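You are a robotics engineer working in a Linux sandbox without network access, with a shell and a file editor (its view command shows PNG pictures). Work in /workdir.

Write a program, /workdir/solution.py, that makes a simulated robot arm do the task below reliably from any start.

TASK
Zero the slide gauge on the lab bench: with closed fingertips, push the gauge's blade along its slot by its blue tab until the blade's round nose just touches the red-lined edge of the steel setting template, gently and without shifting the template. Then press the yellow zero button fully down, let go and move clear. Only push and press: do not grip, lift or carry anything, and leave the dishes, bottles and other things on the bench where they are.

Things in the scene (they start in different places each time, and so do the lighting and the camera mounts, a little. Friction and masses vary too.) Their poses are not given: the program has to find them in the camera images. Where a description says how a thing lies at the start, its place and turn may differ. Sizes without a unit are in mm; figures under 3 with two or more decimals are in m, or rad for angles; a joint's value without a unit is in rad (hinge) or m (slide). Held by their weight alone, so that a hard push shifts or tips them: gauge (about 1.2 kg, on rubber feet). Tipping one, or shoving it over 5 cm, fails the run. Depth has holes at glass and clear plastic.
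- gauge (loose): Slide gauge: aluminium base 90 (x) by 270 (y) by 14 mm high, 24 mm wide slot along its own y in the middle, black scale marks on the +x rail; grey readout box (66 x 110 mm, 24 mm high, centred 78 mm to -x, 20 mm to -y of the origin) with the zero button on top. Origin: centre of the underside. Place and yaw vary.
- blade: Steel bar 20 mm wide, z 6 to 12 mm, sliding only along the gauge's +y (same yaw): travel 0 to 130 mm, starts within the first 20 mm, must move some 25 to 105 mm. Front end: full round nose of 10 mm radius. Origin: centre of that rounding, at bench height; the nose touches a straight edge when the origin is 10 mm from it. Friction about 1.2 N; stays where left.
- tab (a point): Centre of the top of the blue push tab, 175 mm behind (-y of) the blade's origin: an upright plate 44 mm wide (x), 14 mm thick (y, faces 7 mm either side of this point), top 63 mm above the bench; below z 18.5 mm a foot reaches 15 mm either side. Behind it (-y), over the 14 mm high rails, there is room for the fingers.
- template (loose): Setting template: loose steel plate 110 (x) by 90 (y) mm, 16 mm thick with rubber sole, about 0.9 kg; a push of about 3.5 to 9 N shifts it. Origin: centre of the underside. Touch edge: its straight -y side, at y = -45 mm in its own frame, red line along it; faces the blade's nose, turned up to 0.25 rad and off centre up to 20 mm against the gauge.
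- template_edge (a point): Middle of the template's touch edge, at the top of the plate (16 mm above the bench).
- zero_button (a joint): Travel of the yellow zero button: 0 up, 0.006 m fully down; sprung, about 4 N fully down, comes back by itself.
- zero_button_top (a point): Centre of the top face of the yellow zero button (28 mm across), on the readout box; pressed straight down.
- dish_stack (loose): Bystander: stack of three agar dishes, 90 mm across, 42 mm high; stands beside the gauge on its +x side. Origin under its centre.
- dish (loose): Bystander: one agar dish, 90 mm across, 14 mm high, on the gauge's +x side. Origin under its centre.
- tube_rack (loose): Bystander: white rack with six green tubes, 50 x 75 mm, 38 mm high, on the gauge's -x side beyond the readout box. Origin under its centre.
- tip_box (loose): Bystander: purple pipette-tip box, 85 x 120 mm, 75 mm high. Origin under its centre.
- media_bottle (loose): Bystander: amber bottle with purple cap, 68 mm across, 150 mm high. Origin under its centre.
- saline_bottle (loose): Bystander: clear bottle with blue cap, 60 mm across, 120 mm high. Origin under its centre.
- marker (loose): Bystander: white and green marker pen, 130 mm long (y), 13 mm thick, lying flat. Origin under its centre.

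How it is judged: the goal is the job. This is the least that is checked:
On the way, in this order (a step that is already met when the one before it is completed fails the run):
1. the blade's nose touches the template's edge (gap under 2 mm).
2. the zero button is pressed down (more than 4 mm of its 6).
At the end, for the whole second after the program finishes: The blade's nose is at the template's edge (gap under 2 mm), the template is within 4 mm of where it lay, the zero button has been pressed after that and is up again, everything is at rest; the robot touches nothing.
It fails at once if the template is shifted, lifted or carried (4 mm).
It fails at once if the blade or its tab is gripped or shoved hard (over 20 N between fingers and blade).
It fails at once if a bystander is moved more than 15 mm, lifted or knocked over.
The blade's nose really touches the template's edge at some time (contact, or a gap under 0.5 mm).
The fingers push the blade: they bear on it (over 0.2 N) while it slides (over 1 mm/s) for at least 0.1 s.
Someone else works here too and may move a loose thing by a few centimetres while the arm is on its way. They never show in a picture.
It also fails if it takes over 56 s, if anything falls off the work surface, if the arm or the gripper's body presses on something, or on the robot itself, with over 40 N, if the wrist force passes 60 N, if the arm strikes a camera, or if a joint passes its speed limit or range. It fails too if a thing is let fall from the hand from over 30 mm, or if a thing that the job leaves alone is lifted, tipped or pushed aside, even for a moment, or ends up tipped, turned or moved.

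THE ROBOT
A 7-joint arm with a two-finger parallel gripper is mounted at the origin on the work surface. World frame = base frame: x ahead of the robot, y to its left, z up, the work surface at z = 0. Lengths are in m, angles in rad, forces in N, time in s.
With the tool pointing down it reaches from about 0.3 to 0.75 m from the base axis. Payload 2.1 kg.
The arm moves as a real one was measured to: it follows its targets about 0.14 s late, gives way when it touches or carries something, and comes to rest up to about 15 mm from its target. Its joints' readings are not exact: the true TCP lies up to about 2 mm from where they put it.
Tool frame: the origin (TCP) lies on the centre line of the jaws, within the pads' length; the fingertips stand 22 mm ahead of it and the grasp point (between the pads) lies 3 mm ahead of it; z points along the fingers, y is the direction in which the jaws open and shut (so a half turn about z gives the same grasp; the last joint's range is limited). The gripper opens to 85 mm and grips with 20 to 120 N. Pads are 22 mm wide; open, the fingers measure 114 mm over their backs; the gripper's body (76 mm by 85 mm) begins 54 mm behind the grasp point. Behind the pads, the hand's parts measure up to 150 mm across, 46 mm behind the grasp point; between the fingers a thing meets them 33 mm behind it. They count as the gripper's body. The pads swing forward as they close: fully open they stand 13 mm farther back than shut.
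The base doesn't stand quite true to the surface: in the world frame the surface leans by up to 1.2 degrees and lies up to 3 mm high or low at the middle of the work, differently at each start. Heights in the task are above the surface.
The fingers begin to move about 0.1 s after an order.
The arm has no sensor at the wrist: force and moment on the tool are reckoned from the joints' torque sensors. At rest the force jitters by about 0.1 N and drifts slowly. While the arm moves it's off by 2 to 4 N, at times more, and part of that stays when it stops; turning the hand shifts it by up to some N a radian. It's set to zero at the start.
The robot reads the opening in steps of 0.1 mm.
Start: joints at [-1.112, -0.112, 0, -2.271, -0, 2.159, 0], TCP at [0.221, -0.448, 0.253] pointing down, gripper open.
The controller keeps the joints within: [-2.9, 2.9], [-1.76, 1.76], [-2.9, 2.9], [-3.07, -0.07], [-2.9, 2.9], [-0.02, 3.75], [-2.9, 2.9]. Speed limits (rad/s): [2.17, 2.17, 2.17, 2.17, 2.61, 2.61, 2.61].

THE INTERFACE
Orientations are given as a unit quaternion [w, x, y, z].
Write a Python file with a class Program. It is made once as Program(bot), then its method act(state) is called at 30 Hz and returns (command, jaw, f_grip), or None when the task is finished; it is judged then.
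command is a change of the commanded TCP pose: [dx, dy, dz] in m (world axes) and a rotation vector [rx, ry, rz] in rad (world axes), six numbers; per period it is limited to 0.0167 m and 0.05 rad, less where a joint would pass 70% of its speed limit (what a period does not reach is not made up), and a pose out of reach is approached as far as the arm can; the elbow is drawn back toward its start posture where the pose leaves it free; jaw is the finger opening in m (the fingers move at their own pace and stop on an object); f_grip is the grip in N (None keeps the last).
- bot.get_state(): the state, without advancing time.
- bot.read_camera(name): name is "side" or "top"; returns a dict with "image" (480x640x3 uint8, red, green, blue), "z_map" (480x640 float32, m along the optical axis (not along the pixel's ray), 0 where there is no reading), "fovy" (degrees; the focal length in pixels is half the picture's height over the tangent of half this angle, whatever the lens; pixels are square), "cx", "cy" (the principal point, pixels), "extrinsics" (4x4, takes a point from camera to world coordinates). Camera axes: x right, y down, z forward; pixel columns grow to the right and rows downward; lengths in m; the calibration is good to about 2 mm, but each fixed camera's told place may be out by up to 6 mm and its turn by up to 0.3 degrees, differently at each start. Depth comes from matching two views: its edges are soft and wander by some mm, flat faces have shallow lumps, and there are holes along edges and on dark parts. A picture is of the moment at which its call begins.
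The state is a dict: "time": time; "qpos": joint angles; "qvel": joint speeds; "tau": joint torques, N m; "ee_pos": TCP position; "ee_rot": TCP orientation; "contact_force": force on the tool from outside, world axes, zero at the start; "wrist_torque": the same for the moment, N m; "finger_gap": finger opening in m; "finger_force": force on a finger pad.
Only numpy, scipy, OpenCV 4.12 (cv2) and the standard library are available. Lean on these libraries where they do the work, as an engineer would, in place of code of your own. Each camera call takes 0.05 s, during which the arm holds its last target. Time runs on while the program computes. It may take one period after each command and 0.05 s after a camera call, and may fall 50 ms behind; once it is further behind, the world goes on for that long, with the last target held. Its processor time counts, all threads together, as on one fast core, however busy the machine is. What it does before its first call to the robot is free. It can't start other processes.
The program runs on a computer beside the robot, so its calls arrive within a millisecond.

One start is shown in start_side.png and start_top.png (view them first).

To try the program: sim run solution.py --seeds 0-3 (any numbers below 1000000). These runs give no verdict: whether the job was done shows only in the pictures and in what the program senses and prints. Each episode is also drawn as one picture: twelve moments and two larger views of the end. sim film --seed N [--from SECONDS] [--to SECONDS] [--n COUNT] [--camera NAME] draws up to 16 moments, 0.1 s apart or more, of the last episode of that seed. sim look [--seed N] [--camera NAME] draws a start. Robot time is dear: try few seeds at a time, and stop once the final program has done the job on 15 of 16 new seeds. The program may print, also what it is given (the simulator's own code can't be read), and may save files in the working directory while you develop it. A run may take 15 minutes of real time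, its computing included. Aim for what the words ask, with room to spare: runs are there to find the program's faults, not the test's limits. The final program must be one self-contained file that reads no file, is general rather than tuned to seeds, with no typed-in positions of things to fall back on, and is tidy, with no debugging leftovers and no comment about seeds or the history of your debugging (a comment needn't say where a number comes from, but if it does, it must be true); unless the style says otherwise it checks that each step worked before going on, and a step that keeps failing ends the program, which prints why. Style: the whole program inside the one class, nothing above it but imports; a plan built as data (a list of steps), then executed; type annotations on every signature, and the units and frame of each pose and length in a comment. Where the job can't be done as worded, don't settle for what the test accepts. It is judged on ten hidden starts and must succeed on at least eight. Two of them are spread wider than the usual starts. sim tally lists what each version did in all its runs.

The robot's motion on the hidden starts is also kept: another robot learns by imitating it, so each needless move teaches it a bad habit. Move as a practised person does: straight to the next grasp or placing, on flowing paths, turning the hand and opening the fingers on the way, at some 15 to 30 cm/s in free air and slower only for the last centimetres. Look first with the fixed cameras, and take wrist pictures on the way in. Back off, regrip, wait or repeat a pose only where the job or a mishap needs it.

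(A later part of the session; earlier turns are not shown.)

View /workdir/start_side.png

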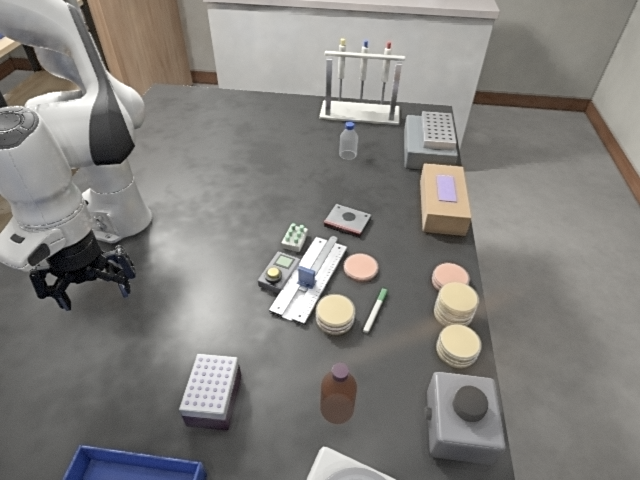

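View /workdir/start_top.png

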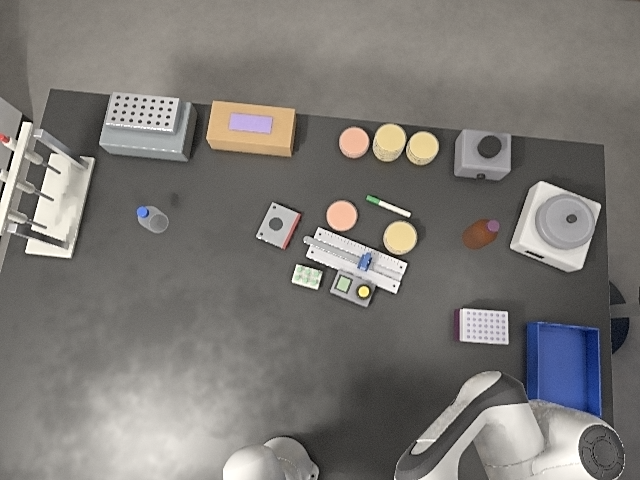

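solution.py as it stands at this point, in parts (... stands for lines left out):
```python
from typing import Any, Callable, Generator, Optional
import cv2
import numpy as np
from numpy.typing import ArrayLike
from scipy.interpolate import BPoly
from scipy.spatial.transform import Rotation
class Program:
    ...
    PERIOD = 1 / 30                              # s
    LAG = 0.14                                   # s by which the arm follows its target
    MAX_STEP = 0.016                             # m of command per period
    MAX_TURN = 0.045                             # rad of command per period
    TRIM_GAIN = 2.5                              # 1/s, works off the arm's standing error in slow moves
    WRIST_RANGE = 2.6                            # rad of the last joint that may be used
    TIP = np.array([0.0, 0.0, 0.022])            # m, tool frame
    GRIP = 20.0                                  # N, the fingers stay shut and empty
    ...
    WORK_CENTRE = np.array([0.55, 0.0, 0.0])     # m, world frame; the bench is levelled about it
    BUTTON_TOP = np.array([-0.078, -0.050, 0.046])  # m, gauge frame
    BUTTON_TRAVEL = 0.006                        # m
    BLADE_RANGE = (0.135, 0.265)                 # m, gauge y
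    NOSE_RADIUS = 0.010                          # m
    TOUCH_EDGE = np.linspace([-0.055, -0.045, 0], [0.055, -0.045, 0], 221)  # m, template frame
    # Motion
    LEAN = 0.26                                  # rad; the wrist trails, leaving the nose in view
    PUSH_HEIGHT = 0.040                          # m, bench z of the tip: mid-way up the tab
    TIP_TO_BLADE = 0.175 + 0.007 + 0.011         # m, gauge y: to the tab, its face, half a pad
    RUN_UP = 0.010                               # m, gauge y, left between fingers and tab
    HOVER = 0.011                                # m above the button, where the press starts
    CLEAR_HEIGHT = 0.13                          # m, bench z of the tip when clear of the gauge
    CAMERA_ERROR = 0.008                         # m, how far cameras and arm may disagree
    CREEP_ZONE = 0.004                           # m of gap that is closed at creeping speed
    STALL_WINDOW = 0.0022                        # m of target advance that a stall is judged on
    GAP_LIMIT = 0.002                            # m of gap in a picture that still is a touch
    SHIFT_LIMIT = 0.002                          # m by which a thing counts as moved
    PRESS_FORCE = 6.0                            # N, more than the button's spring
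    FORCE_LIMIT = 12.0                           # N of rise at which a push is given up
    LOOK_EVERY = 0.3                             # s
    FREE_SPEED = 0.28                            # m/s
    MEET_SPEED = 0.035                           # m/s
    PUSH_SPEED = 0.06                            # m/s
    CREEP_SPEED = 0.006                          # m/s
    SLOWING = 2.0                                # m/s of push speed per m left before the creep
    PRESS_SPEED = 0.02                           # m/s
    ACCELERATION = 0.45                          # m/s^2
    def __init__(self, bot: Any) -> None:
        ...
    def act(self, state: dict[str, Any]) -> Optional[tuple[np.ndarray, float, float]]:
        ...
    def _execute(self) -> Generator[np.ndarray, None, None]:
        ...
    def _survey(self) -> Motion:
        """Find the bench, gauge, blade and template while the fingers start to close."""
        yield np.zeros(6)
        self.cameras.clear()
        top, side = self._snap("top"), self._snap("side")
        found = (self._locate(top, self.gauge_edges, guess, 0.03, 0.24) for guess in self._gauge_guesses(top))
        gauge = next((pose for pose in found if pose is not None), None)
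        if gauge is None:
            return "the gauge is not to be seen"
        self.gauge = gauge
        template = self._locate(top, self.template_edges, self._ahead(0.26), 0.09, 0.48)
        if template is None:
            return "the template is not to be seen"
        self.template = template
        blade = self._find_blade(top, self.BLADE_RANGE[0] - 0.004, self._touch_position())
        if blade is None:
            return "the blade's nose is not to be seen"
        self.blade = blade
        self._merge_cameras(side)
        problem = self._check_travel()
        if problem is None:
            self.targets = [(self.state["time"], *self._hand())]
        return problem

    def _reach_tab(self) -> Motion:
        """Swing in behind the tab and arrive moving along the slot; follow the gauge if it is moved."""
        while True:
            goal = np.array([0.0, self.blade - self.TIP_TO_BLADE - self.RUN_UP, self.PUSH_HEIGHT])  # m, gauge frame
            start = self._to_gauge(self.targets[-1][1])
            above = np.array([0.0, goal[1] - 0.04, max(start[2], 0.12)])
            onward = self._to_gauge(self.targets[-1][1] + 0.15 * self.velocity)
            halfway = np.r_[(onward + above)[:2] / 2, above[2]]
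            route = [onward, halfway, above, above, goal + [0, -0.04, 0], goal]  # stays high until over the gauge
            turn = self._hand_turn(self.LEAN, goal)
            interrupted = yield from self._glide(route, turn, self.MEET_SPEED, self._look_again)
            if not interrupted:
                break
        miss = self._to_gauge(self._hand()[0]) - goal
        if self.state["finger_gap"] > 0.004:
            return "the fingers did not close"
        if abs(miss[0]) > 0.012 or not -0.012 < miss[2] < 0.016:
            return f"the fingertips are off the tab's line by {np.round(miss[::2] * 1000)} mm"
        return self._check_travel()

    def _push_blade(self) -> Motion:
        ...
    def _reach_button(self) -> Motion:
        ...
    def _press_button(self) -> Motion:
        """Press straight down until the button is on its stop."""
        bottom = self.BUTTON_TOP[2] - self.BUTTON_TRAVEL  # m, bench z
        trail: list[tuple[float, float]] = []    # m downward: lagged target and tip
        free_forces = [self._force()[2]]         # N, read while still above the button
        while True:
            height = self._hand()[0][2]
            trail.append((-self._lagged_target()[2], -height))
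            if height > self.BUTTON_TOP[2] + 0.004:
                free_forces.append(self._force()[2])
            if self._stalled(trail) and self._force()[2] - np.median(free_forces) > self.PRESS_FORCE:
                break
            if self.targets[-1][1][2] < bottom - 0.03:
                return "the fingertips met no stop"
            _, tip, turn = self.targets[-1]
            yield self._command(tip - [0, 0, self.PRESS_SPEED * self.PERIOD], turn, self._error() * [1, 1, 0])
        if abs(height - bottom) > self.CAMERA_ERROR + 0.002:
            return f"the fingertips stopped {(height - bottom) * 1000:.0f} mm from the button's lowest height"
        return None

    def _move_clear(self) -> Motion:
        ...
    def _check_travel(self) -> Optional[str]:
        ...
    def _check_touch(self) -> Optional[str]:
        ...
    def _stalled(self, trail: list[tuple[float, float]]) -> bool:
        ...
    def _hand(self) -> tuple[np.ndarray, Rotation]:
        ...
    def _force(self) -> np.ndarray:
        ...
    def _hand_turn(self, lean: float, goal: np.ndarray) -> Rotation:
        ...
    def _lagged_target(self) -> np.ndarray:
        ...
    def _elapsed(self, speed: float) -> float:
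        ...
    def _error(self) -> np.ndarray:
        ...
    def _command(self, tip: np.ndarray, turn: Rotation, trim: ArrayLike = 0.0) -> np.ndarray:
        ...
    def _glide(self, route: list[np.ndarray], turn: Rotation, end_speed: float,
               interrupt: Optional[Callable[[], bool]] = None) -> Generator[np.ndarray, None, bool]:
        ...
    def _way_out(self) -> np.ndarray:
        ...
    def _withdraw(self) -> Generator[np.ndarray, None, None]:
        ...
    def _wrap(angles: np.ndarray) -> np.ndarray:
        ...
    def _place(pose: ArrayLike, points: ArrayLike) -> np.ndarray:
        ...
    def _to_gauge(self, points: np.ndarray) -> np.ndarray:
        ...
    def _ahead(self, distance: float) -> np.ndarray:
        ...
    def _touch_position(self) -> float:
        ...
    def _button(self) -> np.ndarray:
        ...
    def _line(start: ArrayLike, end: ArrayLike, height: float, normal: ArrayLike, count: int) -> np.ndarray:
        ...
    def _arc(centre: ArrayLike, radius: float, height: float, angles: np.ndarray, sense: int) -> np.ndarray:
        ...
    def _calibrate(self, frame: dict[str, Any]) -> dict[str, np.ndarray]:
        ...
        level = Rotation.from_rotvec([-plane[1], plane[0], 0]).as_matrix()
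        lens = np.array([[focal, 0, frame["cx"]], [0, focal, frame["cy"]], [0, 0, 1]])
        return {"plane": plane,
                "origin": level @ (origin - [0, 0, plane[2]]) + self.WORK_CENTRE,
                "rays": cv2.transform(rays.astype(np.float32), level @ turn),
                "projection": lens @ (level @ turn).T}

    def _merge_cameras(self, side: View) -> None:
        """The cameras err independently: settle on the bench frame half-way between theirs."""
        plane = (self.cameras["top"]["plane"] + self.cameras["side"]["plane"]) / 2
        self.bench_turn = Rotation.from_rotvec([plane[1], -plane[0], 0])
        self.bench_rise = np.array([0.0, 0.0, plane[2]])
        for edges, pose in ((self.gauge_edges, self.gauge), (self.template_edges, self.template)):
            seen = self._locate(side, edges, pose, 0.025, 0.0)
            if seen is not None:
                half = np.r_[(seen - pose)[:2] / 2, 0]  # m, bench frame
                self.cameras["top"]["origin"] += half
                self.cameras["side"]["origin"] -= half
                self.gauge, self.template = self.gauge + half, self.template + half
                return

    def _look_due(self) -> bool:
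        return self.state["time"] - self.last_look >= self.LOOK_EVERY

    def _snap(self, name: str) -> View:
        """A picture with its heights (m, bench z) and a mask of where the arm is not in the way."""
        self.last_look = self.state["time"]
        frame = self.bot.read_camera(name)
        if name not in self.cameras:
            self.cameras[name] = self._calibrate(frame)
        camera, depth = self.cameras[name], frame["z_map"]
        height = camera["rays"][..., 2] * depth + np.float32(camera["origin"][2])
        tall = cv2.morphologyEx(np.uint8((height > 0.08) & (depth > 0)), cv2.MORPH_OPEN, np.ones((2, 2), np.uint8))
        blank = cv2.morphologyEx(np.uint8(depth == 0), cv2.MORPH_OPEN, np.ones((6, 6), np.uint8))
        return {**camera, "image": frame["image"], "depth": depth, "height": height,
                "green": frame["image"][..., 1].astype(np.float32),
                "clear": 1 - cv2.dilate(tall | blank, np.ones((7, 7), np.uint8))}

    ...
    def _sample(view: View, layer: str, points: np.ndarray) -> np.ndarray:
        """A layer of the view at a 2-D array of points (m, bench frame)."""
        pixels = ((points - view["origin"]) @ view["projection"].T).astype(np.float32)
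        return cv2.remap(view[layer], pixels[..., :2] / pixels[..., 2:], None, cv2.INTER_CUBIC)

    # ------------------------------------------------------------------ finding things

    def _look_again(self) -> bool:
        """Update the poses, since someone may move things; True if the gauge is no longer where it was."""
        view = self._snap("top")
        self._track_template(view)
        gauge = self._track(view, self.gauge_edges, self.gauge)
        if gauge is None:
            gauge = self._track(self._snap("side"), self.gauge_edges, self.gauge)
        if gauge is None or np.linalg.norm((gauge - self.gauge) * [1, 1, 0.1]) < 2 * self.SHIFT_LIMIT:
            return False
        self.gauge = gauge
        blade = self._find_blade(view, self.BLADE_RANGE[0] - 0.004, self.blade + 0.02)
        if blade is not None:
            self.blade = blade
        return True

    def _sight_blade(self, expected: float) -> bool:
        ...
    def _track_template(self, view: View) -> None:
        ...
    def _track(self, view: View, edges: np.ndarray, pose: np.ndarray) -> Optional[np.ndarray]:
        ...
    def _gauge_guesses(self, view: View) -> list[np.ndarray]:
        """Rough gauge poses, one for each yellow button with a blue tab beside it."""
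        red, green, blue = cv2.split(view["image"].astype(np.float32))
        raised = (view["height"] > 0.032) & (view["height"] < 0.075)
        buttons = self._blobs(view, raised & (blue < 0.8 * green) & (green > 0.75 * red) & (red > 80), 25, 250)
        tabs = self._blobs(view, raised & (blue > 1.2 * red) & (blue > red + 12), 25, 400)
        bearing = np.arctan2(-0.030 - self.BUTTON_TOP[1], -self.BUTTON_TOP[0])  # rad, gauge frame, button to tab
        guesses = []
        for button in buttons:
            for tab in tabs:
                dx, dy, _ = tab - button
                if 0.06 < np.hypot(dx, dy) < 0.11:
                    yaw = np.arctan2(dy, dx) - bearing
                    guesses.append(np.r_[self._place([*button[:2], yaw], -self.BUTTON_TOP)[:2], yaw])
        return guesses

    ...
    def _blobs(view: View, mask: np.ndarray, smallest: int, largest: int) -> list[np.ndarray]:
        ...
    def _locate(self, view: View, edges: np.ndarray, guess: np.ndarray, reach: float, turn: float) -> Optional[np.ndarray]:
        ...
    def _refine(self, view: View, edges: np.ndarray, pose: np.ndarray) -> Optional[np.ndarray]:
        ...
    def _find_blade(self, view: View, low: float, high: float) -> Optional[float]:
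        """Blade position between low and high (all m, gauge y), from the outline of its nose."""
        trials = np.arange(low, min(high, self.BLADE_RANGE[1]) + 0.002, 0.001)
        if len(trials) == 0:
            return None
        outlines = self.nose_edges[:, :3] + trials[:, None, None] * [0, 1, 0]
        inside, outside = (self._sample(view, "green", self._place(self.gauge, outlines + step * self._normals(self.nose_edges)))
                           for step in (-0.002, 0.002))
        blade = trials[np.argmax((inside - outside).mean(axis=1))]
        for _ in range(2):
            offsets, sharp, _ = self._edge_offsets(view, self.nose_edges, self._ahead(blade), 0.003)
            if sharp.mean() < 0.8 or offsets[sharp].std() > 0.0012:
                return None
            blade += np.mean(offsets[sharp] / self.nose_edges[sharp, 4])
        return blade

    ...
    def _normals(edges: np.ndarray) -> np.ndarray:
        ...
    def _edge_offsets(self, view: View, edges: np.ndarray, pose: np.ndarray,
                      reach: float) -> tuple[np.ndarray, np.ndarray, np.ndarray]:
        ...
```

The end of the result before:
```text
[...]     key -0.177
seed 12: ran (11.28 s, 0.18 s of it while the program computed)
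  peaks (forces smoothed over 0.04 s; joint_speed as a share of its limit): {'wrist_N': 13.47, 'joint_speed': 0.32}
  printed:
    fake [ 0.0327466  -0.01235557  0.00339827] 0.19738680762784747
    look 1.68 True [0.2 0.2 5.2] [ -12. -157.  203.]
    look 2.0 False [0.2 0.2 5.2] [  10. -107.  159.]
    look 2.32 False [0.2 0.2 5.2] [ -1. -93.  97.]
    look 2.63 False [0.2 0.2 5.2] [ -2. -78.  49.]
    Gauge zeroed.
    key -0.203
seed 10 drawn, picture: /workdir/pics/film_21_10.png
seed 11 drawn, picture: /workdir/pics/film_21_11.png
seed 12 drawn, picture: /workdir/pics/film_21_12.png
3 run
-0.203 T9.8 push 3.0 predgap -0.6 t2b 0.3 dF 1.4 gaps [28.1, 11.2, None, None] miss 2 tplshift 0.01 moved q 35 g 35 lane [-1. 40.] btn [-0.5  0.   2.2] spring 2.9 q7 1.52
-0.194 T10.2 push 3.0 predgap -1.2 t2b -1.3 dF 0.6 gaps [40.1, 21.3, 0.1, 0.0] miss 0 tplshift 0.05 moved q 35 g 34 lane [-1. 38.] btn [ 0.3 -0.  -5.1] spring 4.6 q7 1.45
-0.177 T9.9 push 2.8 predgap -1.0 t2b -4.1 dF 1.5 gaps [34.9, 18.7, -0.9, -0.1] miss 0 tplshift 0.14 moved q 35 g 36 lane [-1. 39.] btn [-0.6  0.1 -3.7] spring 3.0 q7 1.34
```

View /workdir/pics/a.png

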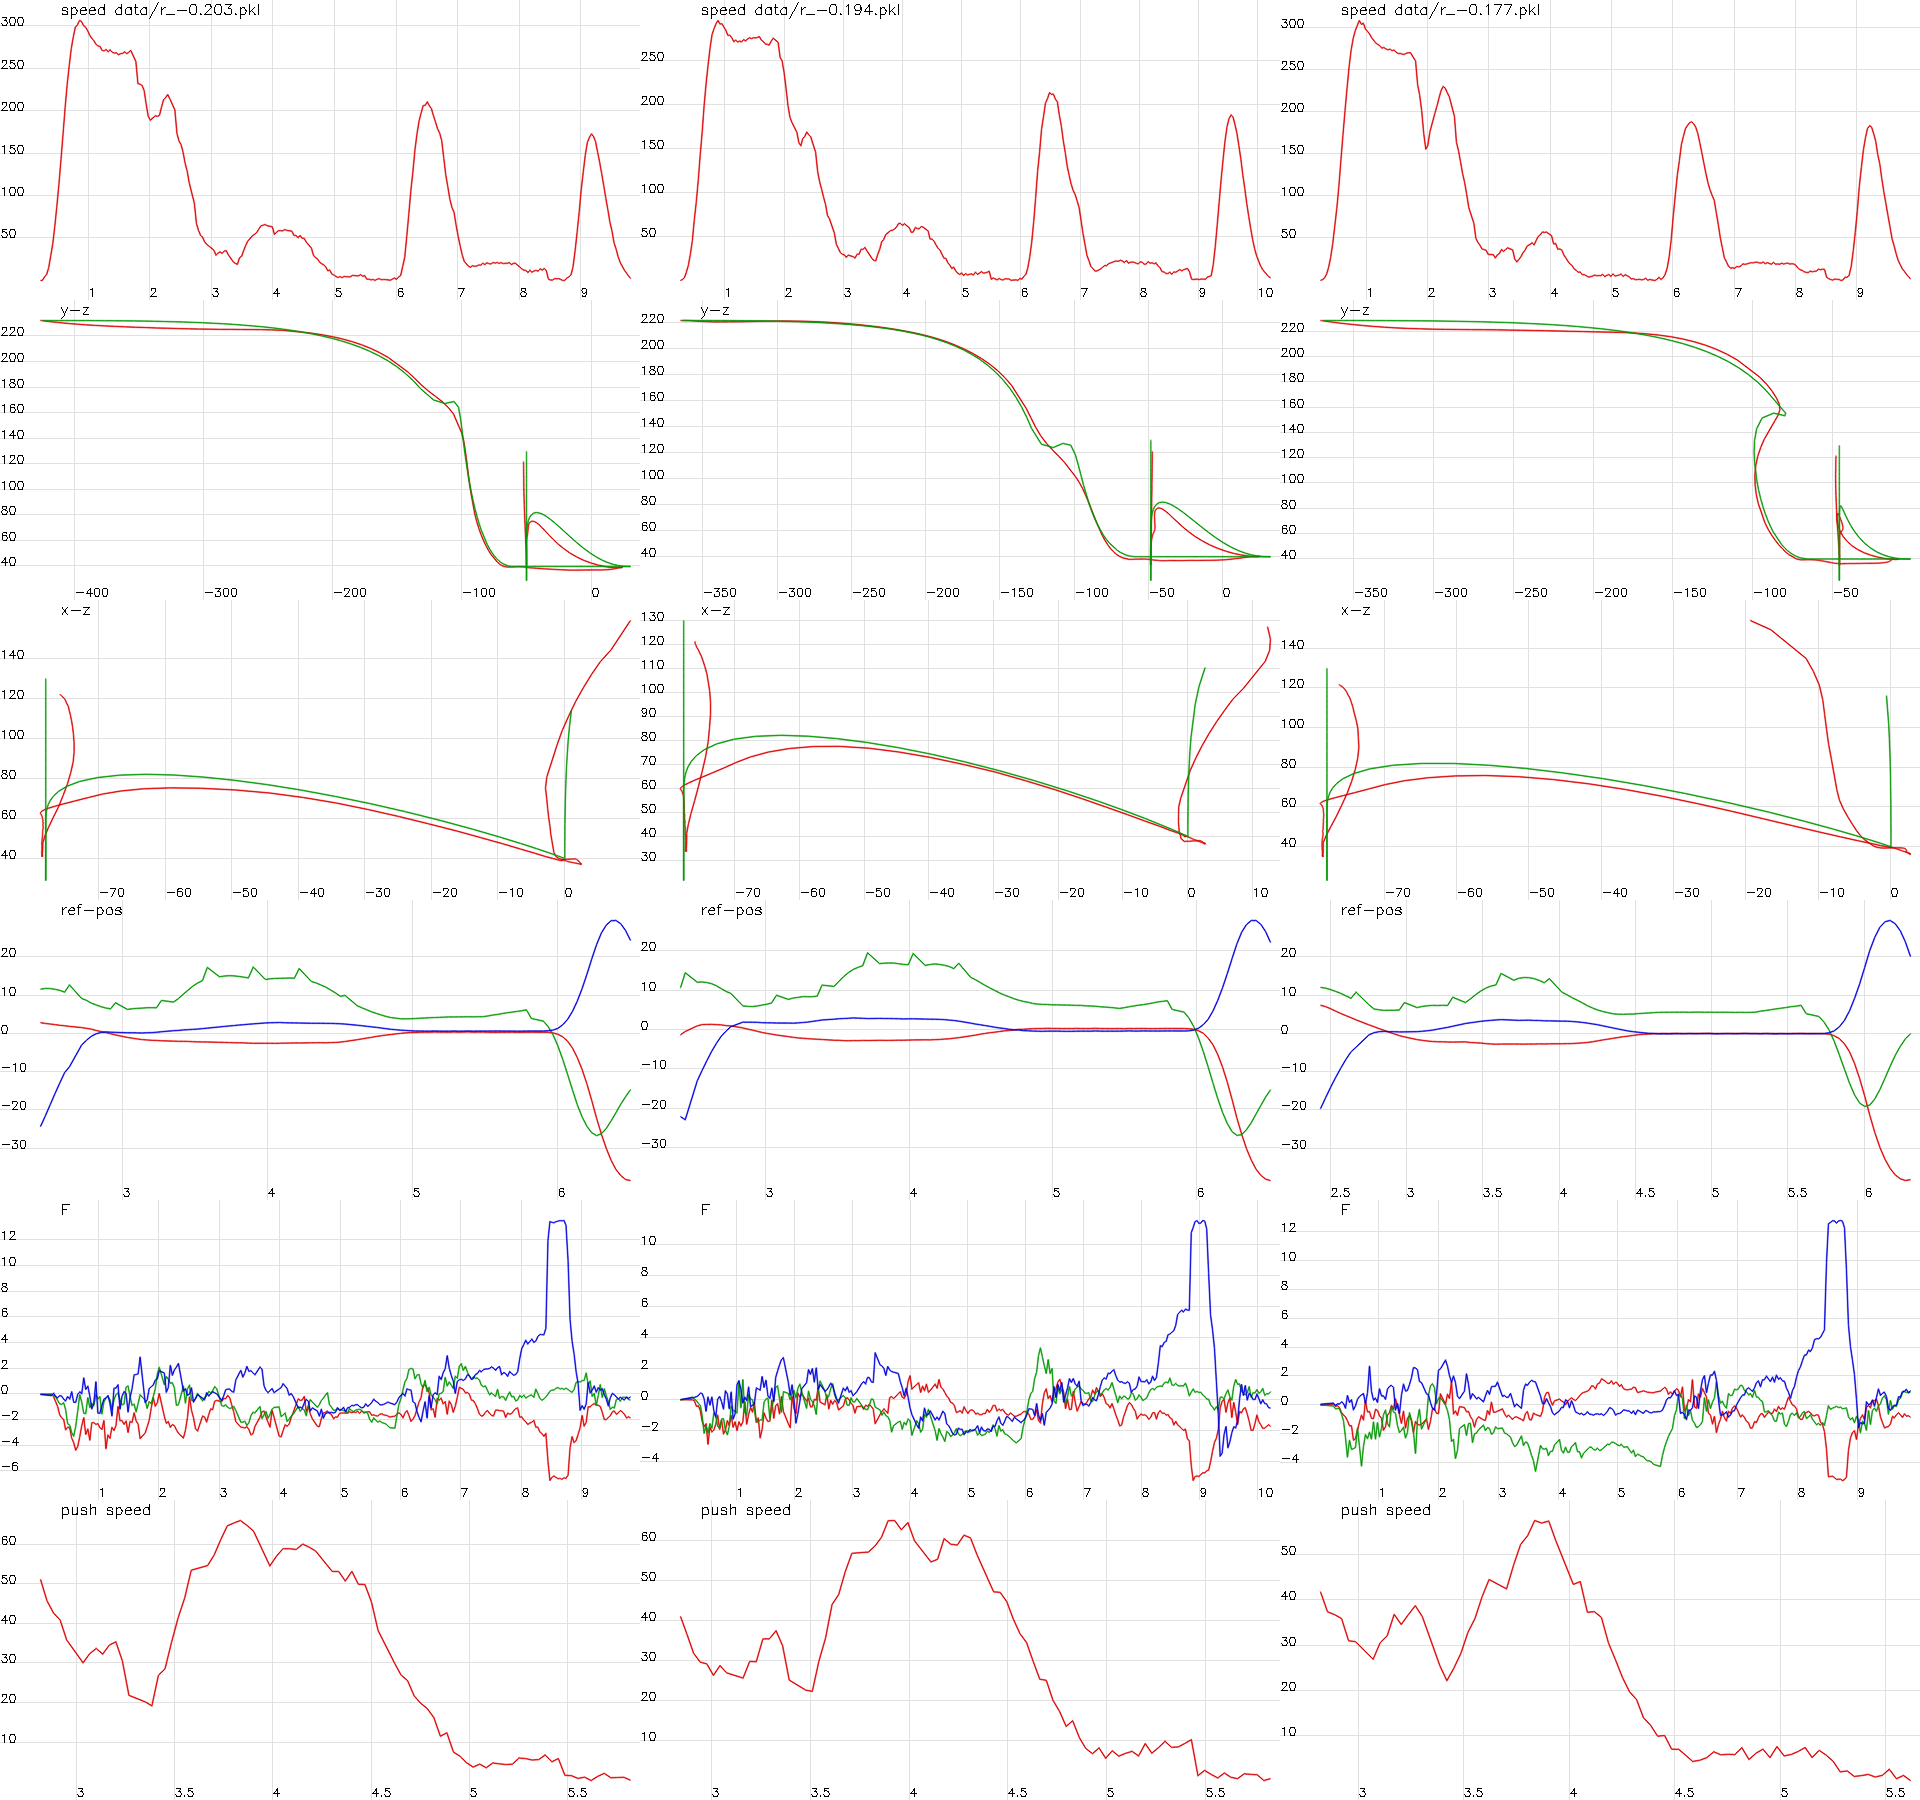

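```bash
cd /workdir; cat > a5.py <<'E'
import pickle,glob,numpy as np,cv2,solution,os
ims=[]
for fn in sorted(glob.glob('data/r_*.pkl'),key=os.path.getmtime):
    d=pickle.load(open(fn,'rb'));p=solution.Program(None);l=d['log'][-1];p.gauge=l['g'];p.template=l['q'];T=p._touch_position();col=[]
    for f in d['frames'][-2:]:
        v=f[3];v['green']=v['image'][...,1].astype('f');o,s,vis=p._edge_offsets(v,p.nose_edges,p._ahead(T),.003);print(fn,(o*1e3).round(1),s.sum(),vis.sum(),p._find_blade(v,T-.024,T))
        X,Y=np.meshgrid(np.arange(-.04,.04,.0002),np.arange(T+.04,T-.03,-.0002));col.append(p._sample(v,'image',p._place(p.gauge,np.dstack([X,Y,0*X+.012])))[...,::-1][:350,:400])
    ims.append(np.vstack(col))
cv2.imwrite('pics/b.png',np.hstack(ims[:4]))
E
python3 a5.py; sim film --seed 10 --from 8.2 --to 9.4 --n 4 --camera side
```

View /workdir/pics/b.png

```text
data/r_-0.203.pkl [-1.3 -1.6 -1.9 -2.1  2.3  0.5  0.3  0.4  0.2 -0.3  0.   0.3  0.9] 13 13 None
data/r_-0.203.pkl [-1.3 -1.6 -1.9 -2.1  1.7  0.3  0.3  0.4  0.1 -0.4 -0.1  0.3  1. ] 13 13 None
data/r_-0.194.pkl [ 0.2  0.1 -0.2 -0.5 -0.6 -0.6 -0.5 -0.3 -0.2 -0.3  0.   0.3  0.4] 13 13 0.21479714128015984
data/r_-0.194.pkl [ 0.3  0.  -0.2 -0.4 -0.5 -0.4 -0.4 -0.3 -0.3 -0.3  0.2  0.6  0.7] 13 13 0.21489848156832334
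data/r_-0.177.pkl [-0.6 -0.6 -0.2  0.3  0.3  0.3  0.4  0.3  0.1  0.   0.4  0.9  1.2] 13 13 0.17995208576530672
data/r_-0.177.pkl [-0.5 -0.7 -0.3  0.2  0.3  0.3  0.4  0.1 -0.2 -0.2  0.2  0.8  1.1] 13 13 0.17984082285268985
picture: /workdir/pics/part_0_10.png
```

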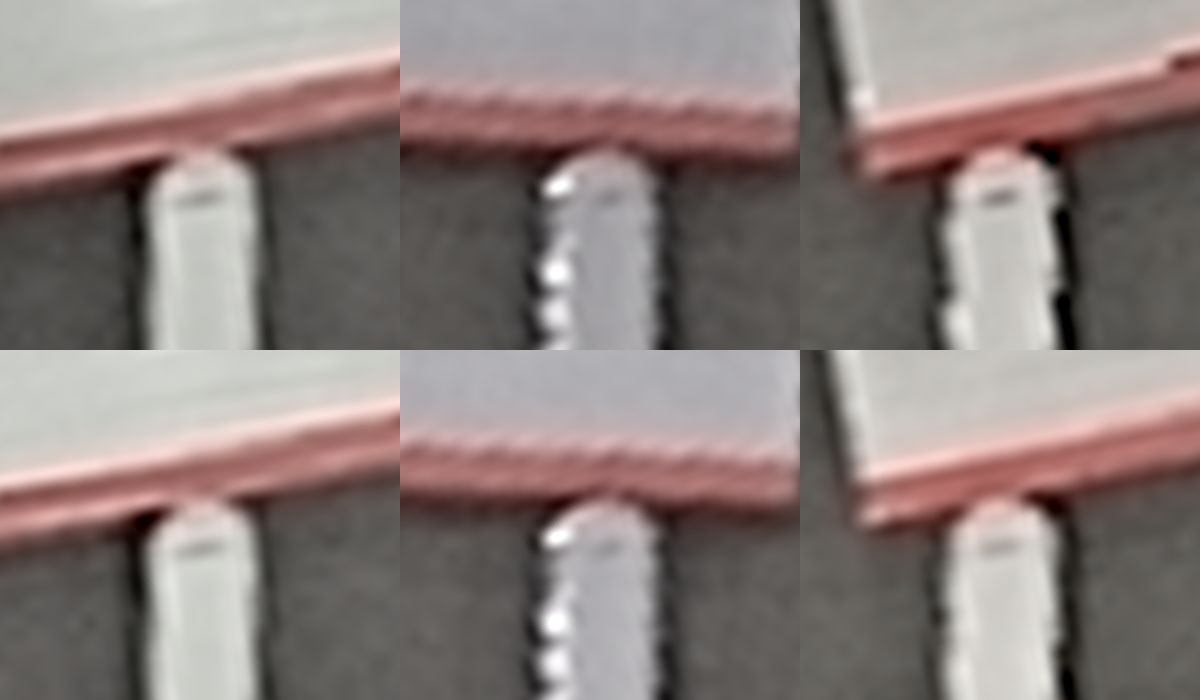

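View /workdir/pics/part_0_10.png

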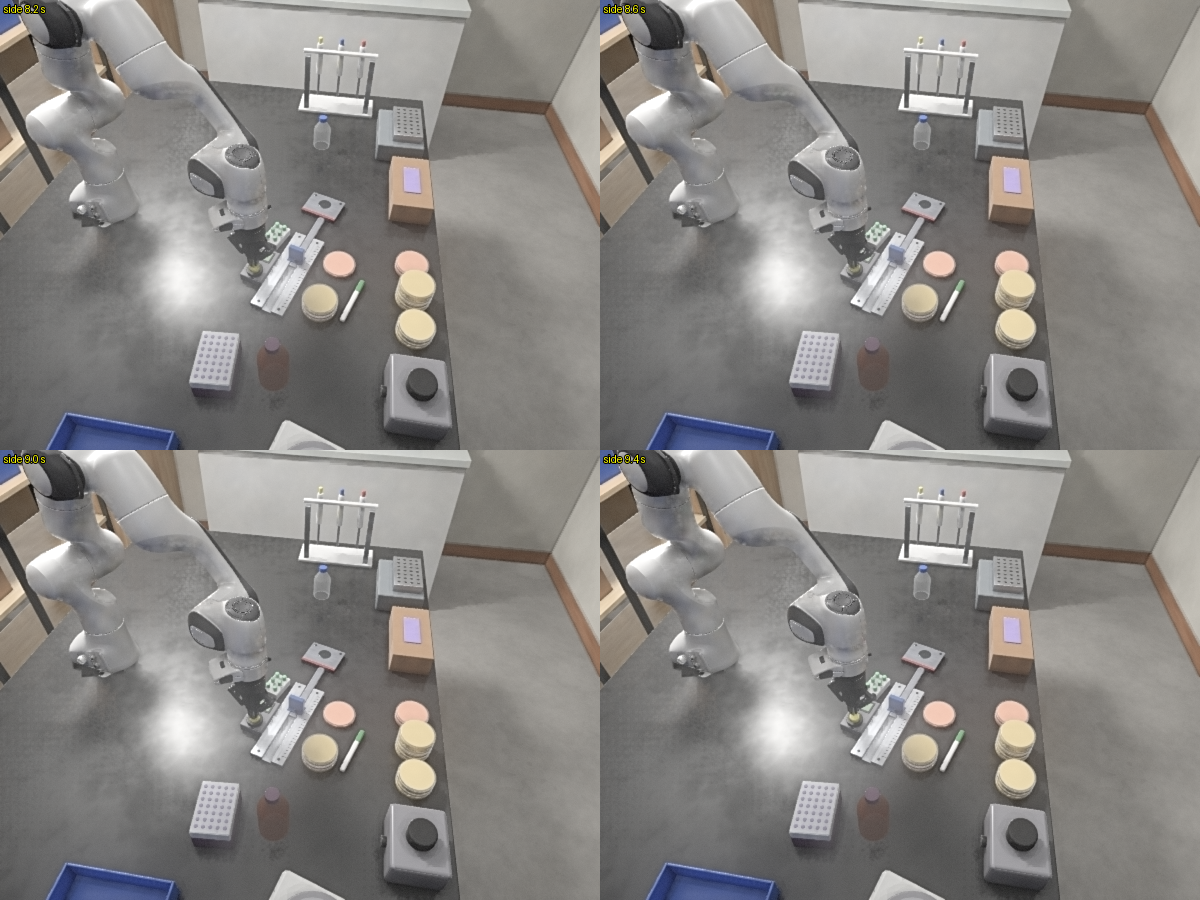

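```bash
cd /workdir; python3 - <<'E'
s=open('solution.py').read()
def rep(a,b,n=1):
    global s
    assert s.count(a)==n,a
    s=s.replace(a,b)
rep("std() > 0.0012","std() > 0.0016");rep("blade += np.mean(","blade += np.median(")
rep("GAP_LIMIT = 0.002                            # m of gap in a picture that still is a touch","GAP_LIMIT = 0.003                            # m of gap in a picture that rules out a touch")
rep("CAMERA_ERROR = 0.008 ","CAMERA_ERROR = 0.010 ");rep("> self.CAMERA_ERROR + 0.002:","> self.CAMERA_ERROR:")
open('solution.py','w').write(s)
E
cat > sv_tail.py <<'E'

import pickle
Base=Program
class Program(Base):
    def __init__(s,bot):
        d={'state':bot.get_state(),'top':bot.read_camera('top'),'side':bot.read_camera('side')}
        class B:
            def read_camera(_,n):return d[n]
            def get_state(_):return d['state']
        p=Base(B());p.act(d['state']);p.act(d['state']);v=p._snap('top');sd=p._snap('side')
        ok=[p._refine(sd,e,q) is not None for e,q in((p.gauge_edges,p.gauge),(p.template_edges,p.template))]
        print(p.gauge.round(3),'blade %.1f travel %.1f turn %.2f'%(p.blade*1e3,(p._touch_position()-p.blade)*1e3,p.template[2]-p.gauge[2]),ok,len(p._gauge_guesses(v)))
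        pickle.dump(d,open('/workdir/data/s_%.4f.pkl'%d['top']['extrinsics'][0,1],'wb'))
    def act(s,st):return None
E
cat solution.py sv_tail.py > sv.py; sim run sv.py --seeds 20-49 | grep -v -e peaks -e printed | sed 's/: ran.*//' | paste - - | cut -c1-150
```

```text
seed 20	    [ 0.536 -0.075  0.238] blade 142.7 travel 45.1 turn 0.09 [True, True] 1
seed 21	    [ 0.519  0.025 -0.017] blade 147.1 travel 50.6 turn 0.23 [True, True] 1
seed 22	    [ 0.621 -0.044  0.43 ] blade 144.3 travel 84.0 turn -0.23 [True, True] 1
seed 23	    [ 0.52  -0.148 -0.549] blade 147.1 travel 42.0 turn 0.11 [True, True] 1
seed 24	    [ 0.479 -0.039  0.151] blade 146.5 travel 78.8 turn 0.12 [True, True] 1
seed 25	    [ 0.576 -0.139  0.065] blade 134.6 travel 94.0 turn -0.19 [True, True] 1
seed 26	    [ 0.51  -0.204  0.301] blade 151.9 travel 62.0 turn 0.03 [True, True] 1
seed 27	    [ 0.548 -0.072  0.231] blade 152.7 travel 29.5 turn -0.10 [True, True] 1
seed 28	    [0.537 0.079 0.046] blade 134.3 travel 90.6 turn 0.01 [True, True] 1
seed 29	    [ 0.578 -0.157  0.044] blade 137.6 travel 56.6 turn -0.24 [True, True] 1
seed 30	    [ 0.554 -0.064 -0.004] blade 149.8 travel 48.5 turn -0.05 [True, True] 1
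seed 31	    [ 0.523 -0.189 -0.43 ] blade 147.9 travel 38.2 turn 0.24 [True, True] 1
seed 32	    [ 0.501 -0.072  0.206] blade 149.1 travel 79.1 turn 0.17 [True, True] 1
seed 33	    [ 0.631 -0.156  0.045] blade 146.0 travel 72.2 turn -0.15 [True, True] 1
seed 34	    [0.549 0.094 0.225] blade 144.1 travel 83.1 turn 0.01 [True, True] 1
seed 35	    [ 0.617 -0.168  0.38 ] blade 136.5 travel 69.7 turn 0.15 [True, True] 1
seed 36	    [ 0.611 -0.095 -0.316] blade 147.9 travel 60.8 turn -0.13 [True, True] 1
seed 37	    [0.534 0.012 0.081] blade 141.3 travel 89.4 turn -0.16 [False, True] 1
seed 38	    [ 0.547 -0.144  0.427] blade 154.2 travel 70.9 turn -0.03 [True, True] 1
seed 39	    [ 0.57  -0.057 -0.482] blade 145.7 travel 39.3 turn 0.22 [True, True] 1
seed 40	    [ 0.491 -0.15  -0.194] blade 148.9 travel 55.5 turn 0.05 [True, True] 1
seed 41	    Could not survey the bench: the gauge is not to be seen. Trying again.
    [0. 0. 0.] blade 0.0 travel -55.0 turn 0.00 [False, False] 0	seed 42
    [ 0.503 -0.051 -0.032] blade 137.0 travel 86.7 turn -0.19 [True, True] 1	seed 43
    [ 0.572 -0.287  0.188] blade 146.3 travel 72.8 turn -0.04 [True, True] 1	seed 44
    [ 0.536 -0.09   0.344] blade 138.5 travel 49.3 turn 0.09 [True, True] 1	seed 45
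    [ 0.64  -0.04   0.612] blade 144.9 travel 76.6 turn -0.04 [True, True] 1	seed 46
    [ 0.479 -0.178 -0.221] blade 153.7 travel 60.8 turn 0.00 [True, True] 1	seed 47
    [ 0.589 -0.022 -0.289] blade 154.1 travel 37.5 turn 0.01 [True, True] 1	seed 48
    [ 0.467 -0.148 -0.125] blade 149.5 travel 60.8 turn 0.14 [True, True] 1	seed 49
    [ 0.477 -0.059  0.16 ] blade 148.3 travel 73.7 turn 0.01 [True, True] 1	30 run
```

```bash
cd /workdir; cat > t3.py <<'E'
import pickle,glob,numpy as np,solution,cv2
class B:
    def __init__(s,d):s.d=d
    def read_camera(s,n):return s.d[n]
    def get_state(s):return s.d['state']
ims=[]
for fn in sorted(glob.glob('data/[cs]*.pkl')):
    b=B(pickle.load(open(fn,'rb')));p=solution.Program(b);v=p._snap('top')
    if not p._gauge_guesses(v):
        print(fn);cv2.imwrite('pics/b.png',np.hstack([cv2.resize(b.d['top']['image'][150:390,200:520,::-1],None,fx=3,fy=3),cv2.resize(b.d['side']['image'][150:390,200:520,::-1],None,fx=3,fy=3)]))
E
python3 t3.py; ls data/s_* | wc -l
```

View /workdir/pics/b.png

```text
26
Traceback (most recent call last):
  File "/workdir/t3.py", line 8, in <module>
    b=B(pickle.load(open(fn,'rb')));p=solution.Program(b);v=p._snap('top')
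                                                            ~~~~~~~^^^^^^^
  File "/workdir/solution.py", line 460, in _snap
    self.last_look = self.state["time"]
                     ~~~~~~~~~~^^^^^^^^
KeyError: 'time'
```

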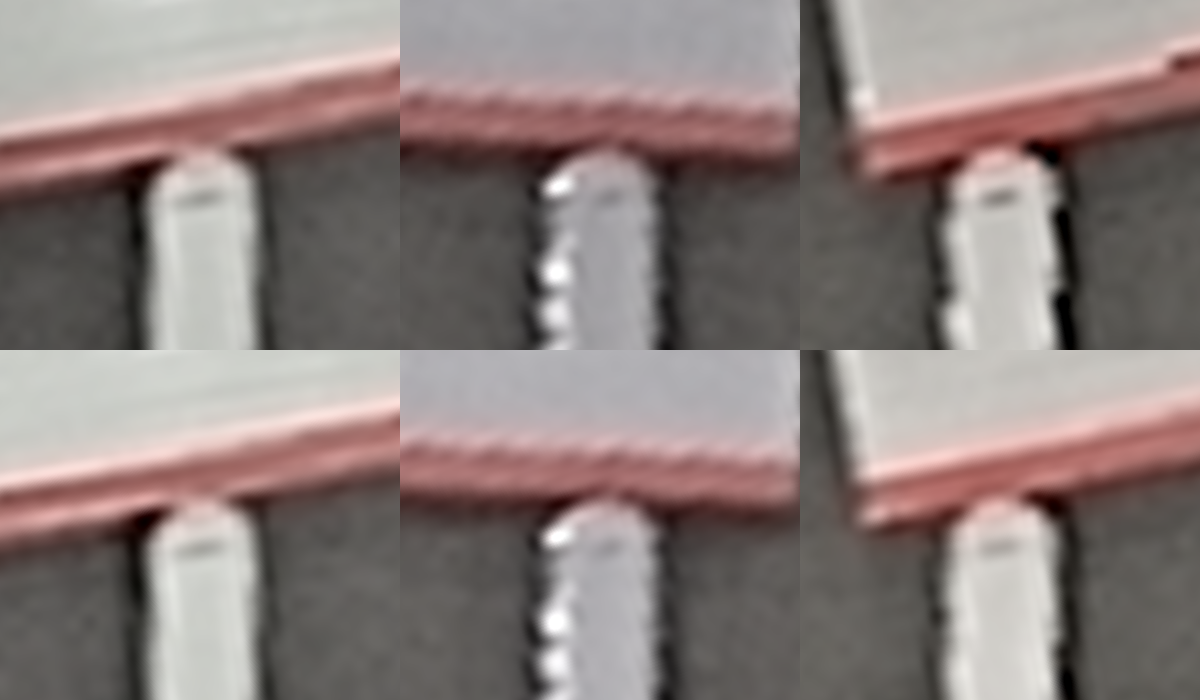

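```bash
cd /workdir; sed -i "s/p=solution.Program(b);/p=solution.Program(b);p.state=b.d['state'];/" t3.py; python3 t3.py
```

View /workdir/pics/b.png

```text
data/s_-0.9768.pkl
```

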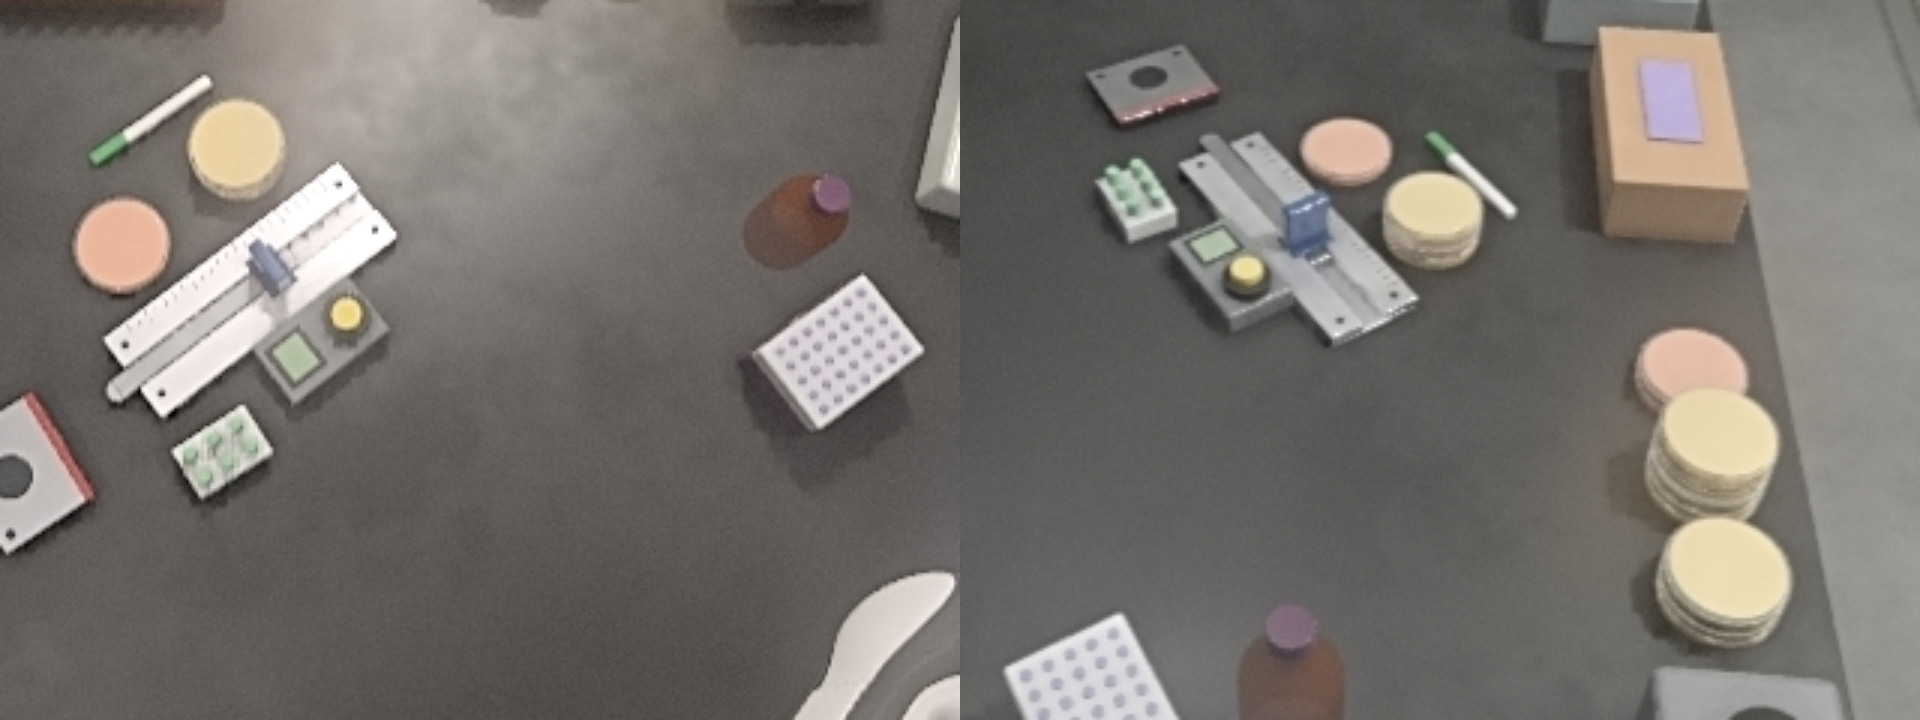

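```bash
cd /workdir; cat > t4.py <<'E'
import pickle,glob,numpy as np,solution,cv2
from t3 import B
b=B(pickle.load(open('data/s_-0.9768.pkl','rb')));p=solution.Program(b);p.state=b.d['state'];v=p._snap('top')
np.set_printoptions(linewidth=200)
s=np.s_[229:250,282:300];im=v['image'].astype(int)
print((np.where(v['depth']>0,v['height'],-.001)[s]*1e3).round().astype(int));print((im[...,2]-im[...,0])[s]);print(im[238,290])
E
python3 t4.py
```

```text
data/s_-0.9768.pkl
[[11 14 16 17 18 20 14 10 15 11 16 18 12 17 16 13  9 11]
 [11 22 20 21 24 -1 18 15 11  8 16 17 13 12 12 12  9  8]
 [11 20 25 34 36 -1 -1 25 16 15 15 12 16 12 11  8 10  7]
 [14 20 32 43 45 46 42 30 21 20 14 14 15 10 11 10  8  8]
 [14 28 39 49 53 58 50 46 33 23 17 16 14 13 10 12  6  6]
 [18 27 40 47 57 60 60 51 44 37 29 19 16 12 12 13  4  2]
 [16 25 31 43 53 56 58 59 54 50 38 28 18 18 13 12 10 14]
 [17 18 26 34 40 47 54 58 62 57 49 38 31 22 14 10 10 13]
 [17 19 20 26 32 42 48 58 61 61 56 50 43 29 22 17 15 11]
 [16 17 19 22 31 -1 41 52 58 58 63 57 50 37 23 21 14 18]
 [15 12 13 18 21 29 -1 41 55 60 62 61 56 42 34 22 13 13]
 [17 18 13 17 18 22 -1 -1 43 51 59 59 62 53 37 21 18 12]
 [14 16 14 14 14 17 21 -1 -1 46 55 58 53 50 38 27 20 14]
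 [15 13 15 15 19 19 20 22 -1 -1 50 55 55 48 38 31 18 14]
 [14 12 17 16 13 15 22 20 20 -1 40 45 43 41 35 23 21 11]
 [14 20 17 16 17 16 18 17 23 27 -1 36 40 35 31 26 15 18]
 [13 15 17 15 16 16 14 18 18 24 29 30 29 30 22 18 14 13]
 [15 14 16 12 14 15 17 21 17 27 25 24 20 21 15 17 13 11]
 [15 16 12 20 14 18 19 21 19 19 18 16 20 17 14 14 17 16]
 [17 13 14 15 17 16 14 15 17 14 16 17 19 19 17 16 16 15]
 [12 14 16 19 10 17 19 14 16 15 17 18 11 17 17 15 17 10]]
[[  0   0  -2  -1  -1   0  -5  -6  -7  -8  -8  -8  -3  -2   0  -8  -9 -10]
 [  0   0   3   5   5   4   0   0   0  -7  -8  -6  -4  -9  -9 -10 -10  -9]
 [ -3   4   8  12  12  10   6   3   0  -1  -6  -5  -8  -9  -9 -10 -10 -10]
 [  0   6  12  16  17  16  13   9   5   1   0  -5  -7  -9  -9 -10  -9 -10]
 [  0   7  13  18  21  20  18  15  10   6   1  -2  -6  -7  -9  -9 -10 -10]
 [  0   6  13  18  22  23  22  19  15  11   6   1  -4  -7  -8  -9 -10 -10]
 [  0   6  11  17  21  23  24  22  19  15  10   5   0  -5  -7  -9  -9 -10]
 [  0   5  10  15  19  22  23  24  22  18  14   9   2  -2  -5  -8  -9  -9]
 [  0   5   9  12  16  20  23  24  23  21  17  13   7   1  -3  -6  -8  -9]
 [ -1   3   6  10  13  17  21  23  24  24  20  16  11   5  -1  -4  -6  -8]
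 [ -1   2   4   7  10  13  18  22  24  24  22  19  13   8   3  -2  -5  -7]
 [ -4  -1   1   3   6  10  15  19  23  23  22  20  15  11   5   1  -4  -6]
 [ -5  -3  -1   0   3   7  11  17  20  22  21  18  16  11   7   2  -2  -5]
 [ -8  -6  -4  -3   0   3   8  12  17  19  19  16  13  10   6   2  -1  -5]
 [ -8  -7  -6  -5  -2   1   5  10  13  14  14  12   9   6   3   0  -2  -6]
 [ -8  -8  -7  -6  -4  -2   2   6   9  10   9   7   4   2   0  -1  -4  -6]
 [ -9  -8  -8  -7  -5  -3   0   3   6   7   6   3   1  -1  -3  -4  -6  -7]
 [ -9  -9  -8  -8  -7  -4  -2   1   3   4   2   0  -2  -4  -5  -7  -8  -8]
 [ -8  -8  -8  -9  -7  -6  -4  -2   0   2   0  -2  -4  -5  -7  -8  -8  -9]
 [ -9  -8  -8  -8  -8  -7  -5  -4  -2  -1  -3  -4  -6  -7  -8  -8  -9  -9]
 [ -8  -9  -8  -9  -9  -8  -7  -6  -5  -4  -5  -6  -7  -8  -8  -9  -9  -9]]
[150 154 174]
```

```bash
cd /workdir; python3 - <<'E'
s=open('solution.py').read()
def rep(a,b,n=1):
    global s
    assert s.count(a)==n,a
    s=s.replace(a,b)
def between(a,b,new):
    global s
    i=s.index(a);j=s.index(b);s=s[:i]+new+s[j:]
between("        found = (self._locate(top","    def _reach_tab(",'''        for view, other in ((top, side), (side, top)):
            problem = self._find_all(view)
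            if problem is None:
                self._merge_cameras(view, other)
                self.targets = [(self.state["time"], *self._hand())]
                break
        return problem

''')
rep('''    def _look_again(''','''    def _find_all(self, view: View) -> Optional[str]:
        """Find gauge, template and blade in one view; returns what is wrong, if anything."""
        fits = (self._locate(view, self.gauge_edges, guess, 0.03, 0.28) for guess in self._gauge_guesses(view))
        gauge = next((pose for pose in fits if pose is not None), None)
        if gauge is None:
            return "the gauge is not to be seen"
        self.gauge = gauge
        facing = self._ahead(np.mean(self.BLADE_RANGE) + self.NOSE_RADIUS - self.TOUCH_EDGE[0, 1])
        template = self._locate(view, self.template_edges, facing, 0.09, 0.48)
        if template is None:
            return "the template is not to be seen"
        self.template = template
        blade = self._find_blade(view, self.BLADE_RANGE[0] - 0.004, self._touch_position())
        if blade is None:
            return "the blade's nose is not to be seen"
        self.blade = blade
        return self._check_travel()

    def _look_again(''')
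between("    def _merge_cameras(","    def _look_due(",'''    def _merge_cameras(self, view: View, other: View) -> None:
        """The cameras err independently: settle on the bench frame half-way between theirs. Poses came from view."""
        plane = (view["plane"] + other["plane"]) / 2
        self.bench_turn = Rotation.from_rotvec([plane[1], -plane[0], 0])
        self.bench_rise = np.array([0.0, 0.0, plane[2]])
        for edges, pose in ((self.gauge_edges, self.gauge), (self.template_edges, self.template)):
            seen = self._locate(other, edges, pose, 0.025, 0.0)
            if seen is not None:
                half = np.r_[(seen - pose)[:2] / 2, 0]  # m, bench frame
                self.cameras[view["name"]]["origin"] += half
                self.cameras[other["name"]]["origin"] -= half
                self.gauge, self.template = self.gauge + half, self.template + half
                return

''')
rep('{**camera, "image"','{**camera, "name": name, "image"')
between("        red, green, blue = cv2.split","        bearing =",'''        red, green, blue = cv2.split(view["image"].astype(np.float32))
        raised = (view["height"] > 0.033) & (view["height"] < 0.075)
        # Sheen can all but wash the colours out, so only a tint is asked for.
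        buttons = self._blobs(view, raised & (blue < 0.88 * green) & (green < 1.1 * red), 20, 300)
        tabs = self._blobs(view, raised & (blue > red), 20, 500)
''')
open('solution.py','w').write(s)
E
cat > t5.py <<'E'
import pickle,glob,time,numpy as np,solution
class B:
    def __init__(s,d):s.d=d
    def read_camera(s,n):return s.d[n]
    def get_state(s):return s.d['state']
from scipy.spatial import cKDTree
for fn in sorted(glob.glob('data/[cs]*.pkl')):
    b=B(pickle.load(open(fn,'rb')));p=solution.Program(b);p.state=b.d['state'];o=[]
    for n in('top','side'):
        v=p._snap(n);r=p._find_all(v);o.append((len(p._gauge_guesses(v)),r or round(float(p._touch_position()-p.blade)*1e3,1),round(float(p.gauge[2]),2)))
    # planned approach against tall things
    p=solution.Program(b);p.act(b.d['state']);p.act(b.d['state']);v=p._snap('top');p._look_due=lambda:False
    g=p._reach_tab()
    try:
        while True:next(g)
    except StopIteration:pass
    P=(v['origin']+v['rays']*v['depth'][...,None])[(v['depth']>0)&(v['height']>.055)&(v['height']<.165)];P=P[np.linalg.norm(p._to_gauge(P)[:,:2]-[-.03,-.04],axis=1)>.085];P=P[(P[:,0]>.3)&(np.hypot(P[:,0]-.22,P[:,1]+.45)>.16)];T=cKDTree(P)
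    cl=min(min(T.query(t+r.apply([0,y,-z]))[0]-rad for y,z,rad in((0,.01,.015),(.045,.09,.03),(-.045,.09,.03),(0,.13,.05),(0,.18,.06))) for _,t,r in p.targets)
    print(fn[5:14],o,'clear %.0f'%(cl*1e3))
E
OMP_NUM_THREADS=1 python3 t5.py
```

```text
c17992157 [(1, 44.4, -0.23), (2, 44.0, -0.23)] clear 195
c17992157 [(1, 68.4, 0.41), (1, 68.4, 0.41)] clear 169
c17992157 [(1, 82.2, 0.23), (1, 80.9, 0.22)] clear 182
c17992157 [(1, 60.7, -0.54), (1, 61.1, -0.53)] clear 185
c17992157 [(1, 63.2, -0.05), (1, 'the gauge is not to be seen', -0.05)] clear 123
c17992157 [(1, 74.8, -0.74), (1, 75.2, -0.73)] clear 124
c17992157 [(1, 60.8, -0.04), (1, 61.3, -0.04)] clear 177
c17992157 [(1, 38.9, 0.06), (1, 37.0, 0.06)] clear 205
s_-0.9633 [(1, 38.3, -0.43), (1, 39.0, -0.43)] clear 139
s_-0.9655 [(1, 50.6, -0.02), (1, 48.0, -0.02)] clear 197
s_-0.9704 [(1, 86.7, -0.03), (1, 87.2, -0.03)] clear 184
s_-0.9724 [(1, 90.6, 0.05), (1, 90.0, 0.04)] clear 212
s_-0.9726 [(1, 48.5, -0.0), (1, 47.4, -0.0)] clear 173
s_-0.9737 [(1, 39.3, -0.48), (1, 38.6, -0.49)] clear 189
s_-0.9744 [(1, 89.4, 0.08), (0, 'the gauge is not to be seen', 0.08)] clear 223
s_-0.9750 [(1, 73.7, 0.16), (2, 72.7, 0.16)] clear 232
s_-0.9758 [(1, 84.0, 0.43), (1, 83.5, 0.43)] clear 157
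s_-0.9762 [(1, 60.8, -0.12), (1, 61.3, -0.12)] clear 142
s_-0.9766 [(1, 78.8, 0.15), (1, 80.2, 0.15)] clear 212
s_-0.9767 [(1, 76.6, 0.61), (1, 75.9, 0.62)] clear 143
s_-0.9768 [(1, 55.5, 0.67), (1, 55.3, 0.67)] clear 194
s_-0.9770 [(1, 70.9, 0.43), (1, 70.3, 0.43)] clear 192
s_-0.9775 [(1, 83.1, 0.22), (1, 81.1, 0.22)] clear 217
s_-0.9786 [(1, 69.7, 0.38), (1, 70.5, 0.38)] clear 93
s_-0.9803 [(1, 72.8, 0.19), (1, 72.8, 0.18)] clear 73
s_-0.9804 [(1, 45.1, 0.24), (1, 44.5, 0.24)] clear 179
s_-0.9806 [(1, 56.6, 0.04), (1, 56.9, 0.04)] clear 143
s_-0.9807 [(1, 55.5, -0.19), (1, 55.2, -0.2)] clear 145
s_-0.9809 [(1, 79.1, 0.21), (1, 77.6, 0.21)] clear 205
s_-0.9810 [(1, 42.0, -0.55), (1, 42.6, -0.54)] clear 166
s_-0.9822 [(1, 37.5, -0.29), (1, 37.0, -0.29)] clear 190
s_-0.9837 [(1, 94.0, 0.06), (1, 94.4, 0.06)] clear 137
s_-0.9842 [(1, 62.0, 0.3), (1, 62.6, 0.31)] clear 98
s_-0.9858 [(1, 72.2, 0.05), (1, 72.2, 0.04)] clear 137
```

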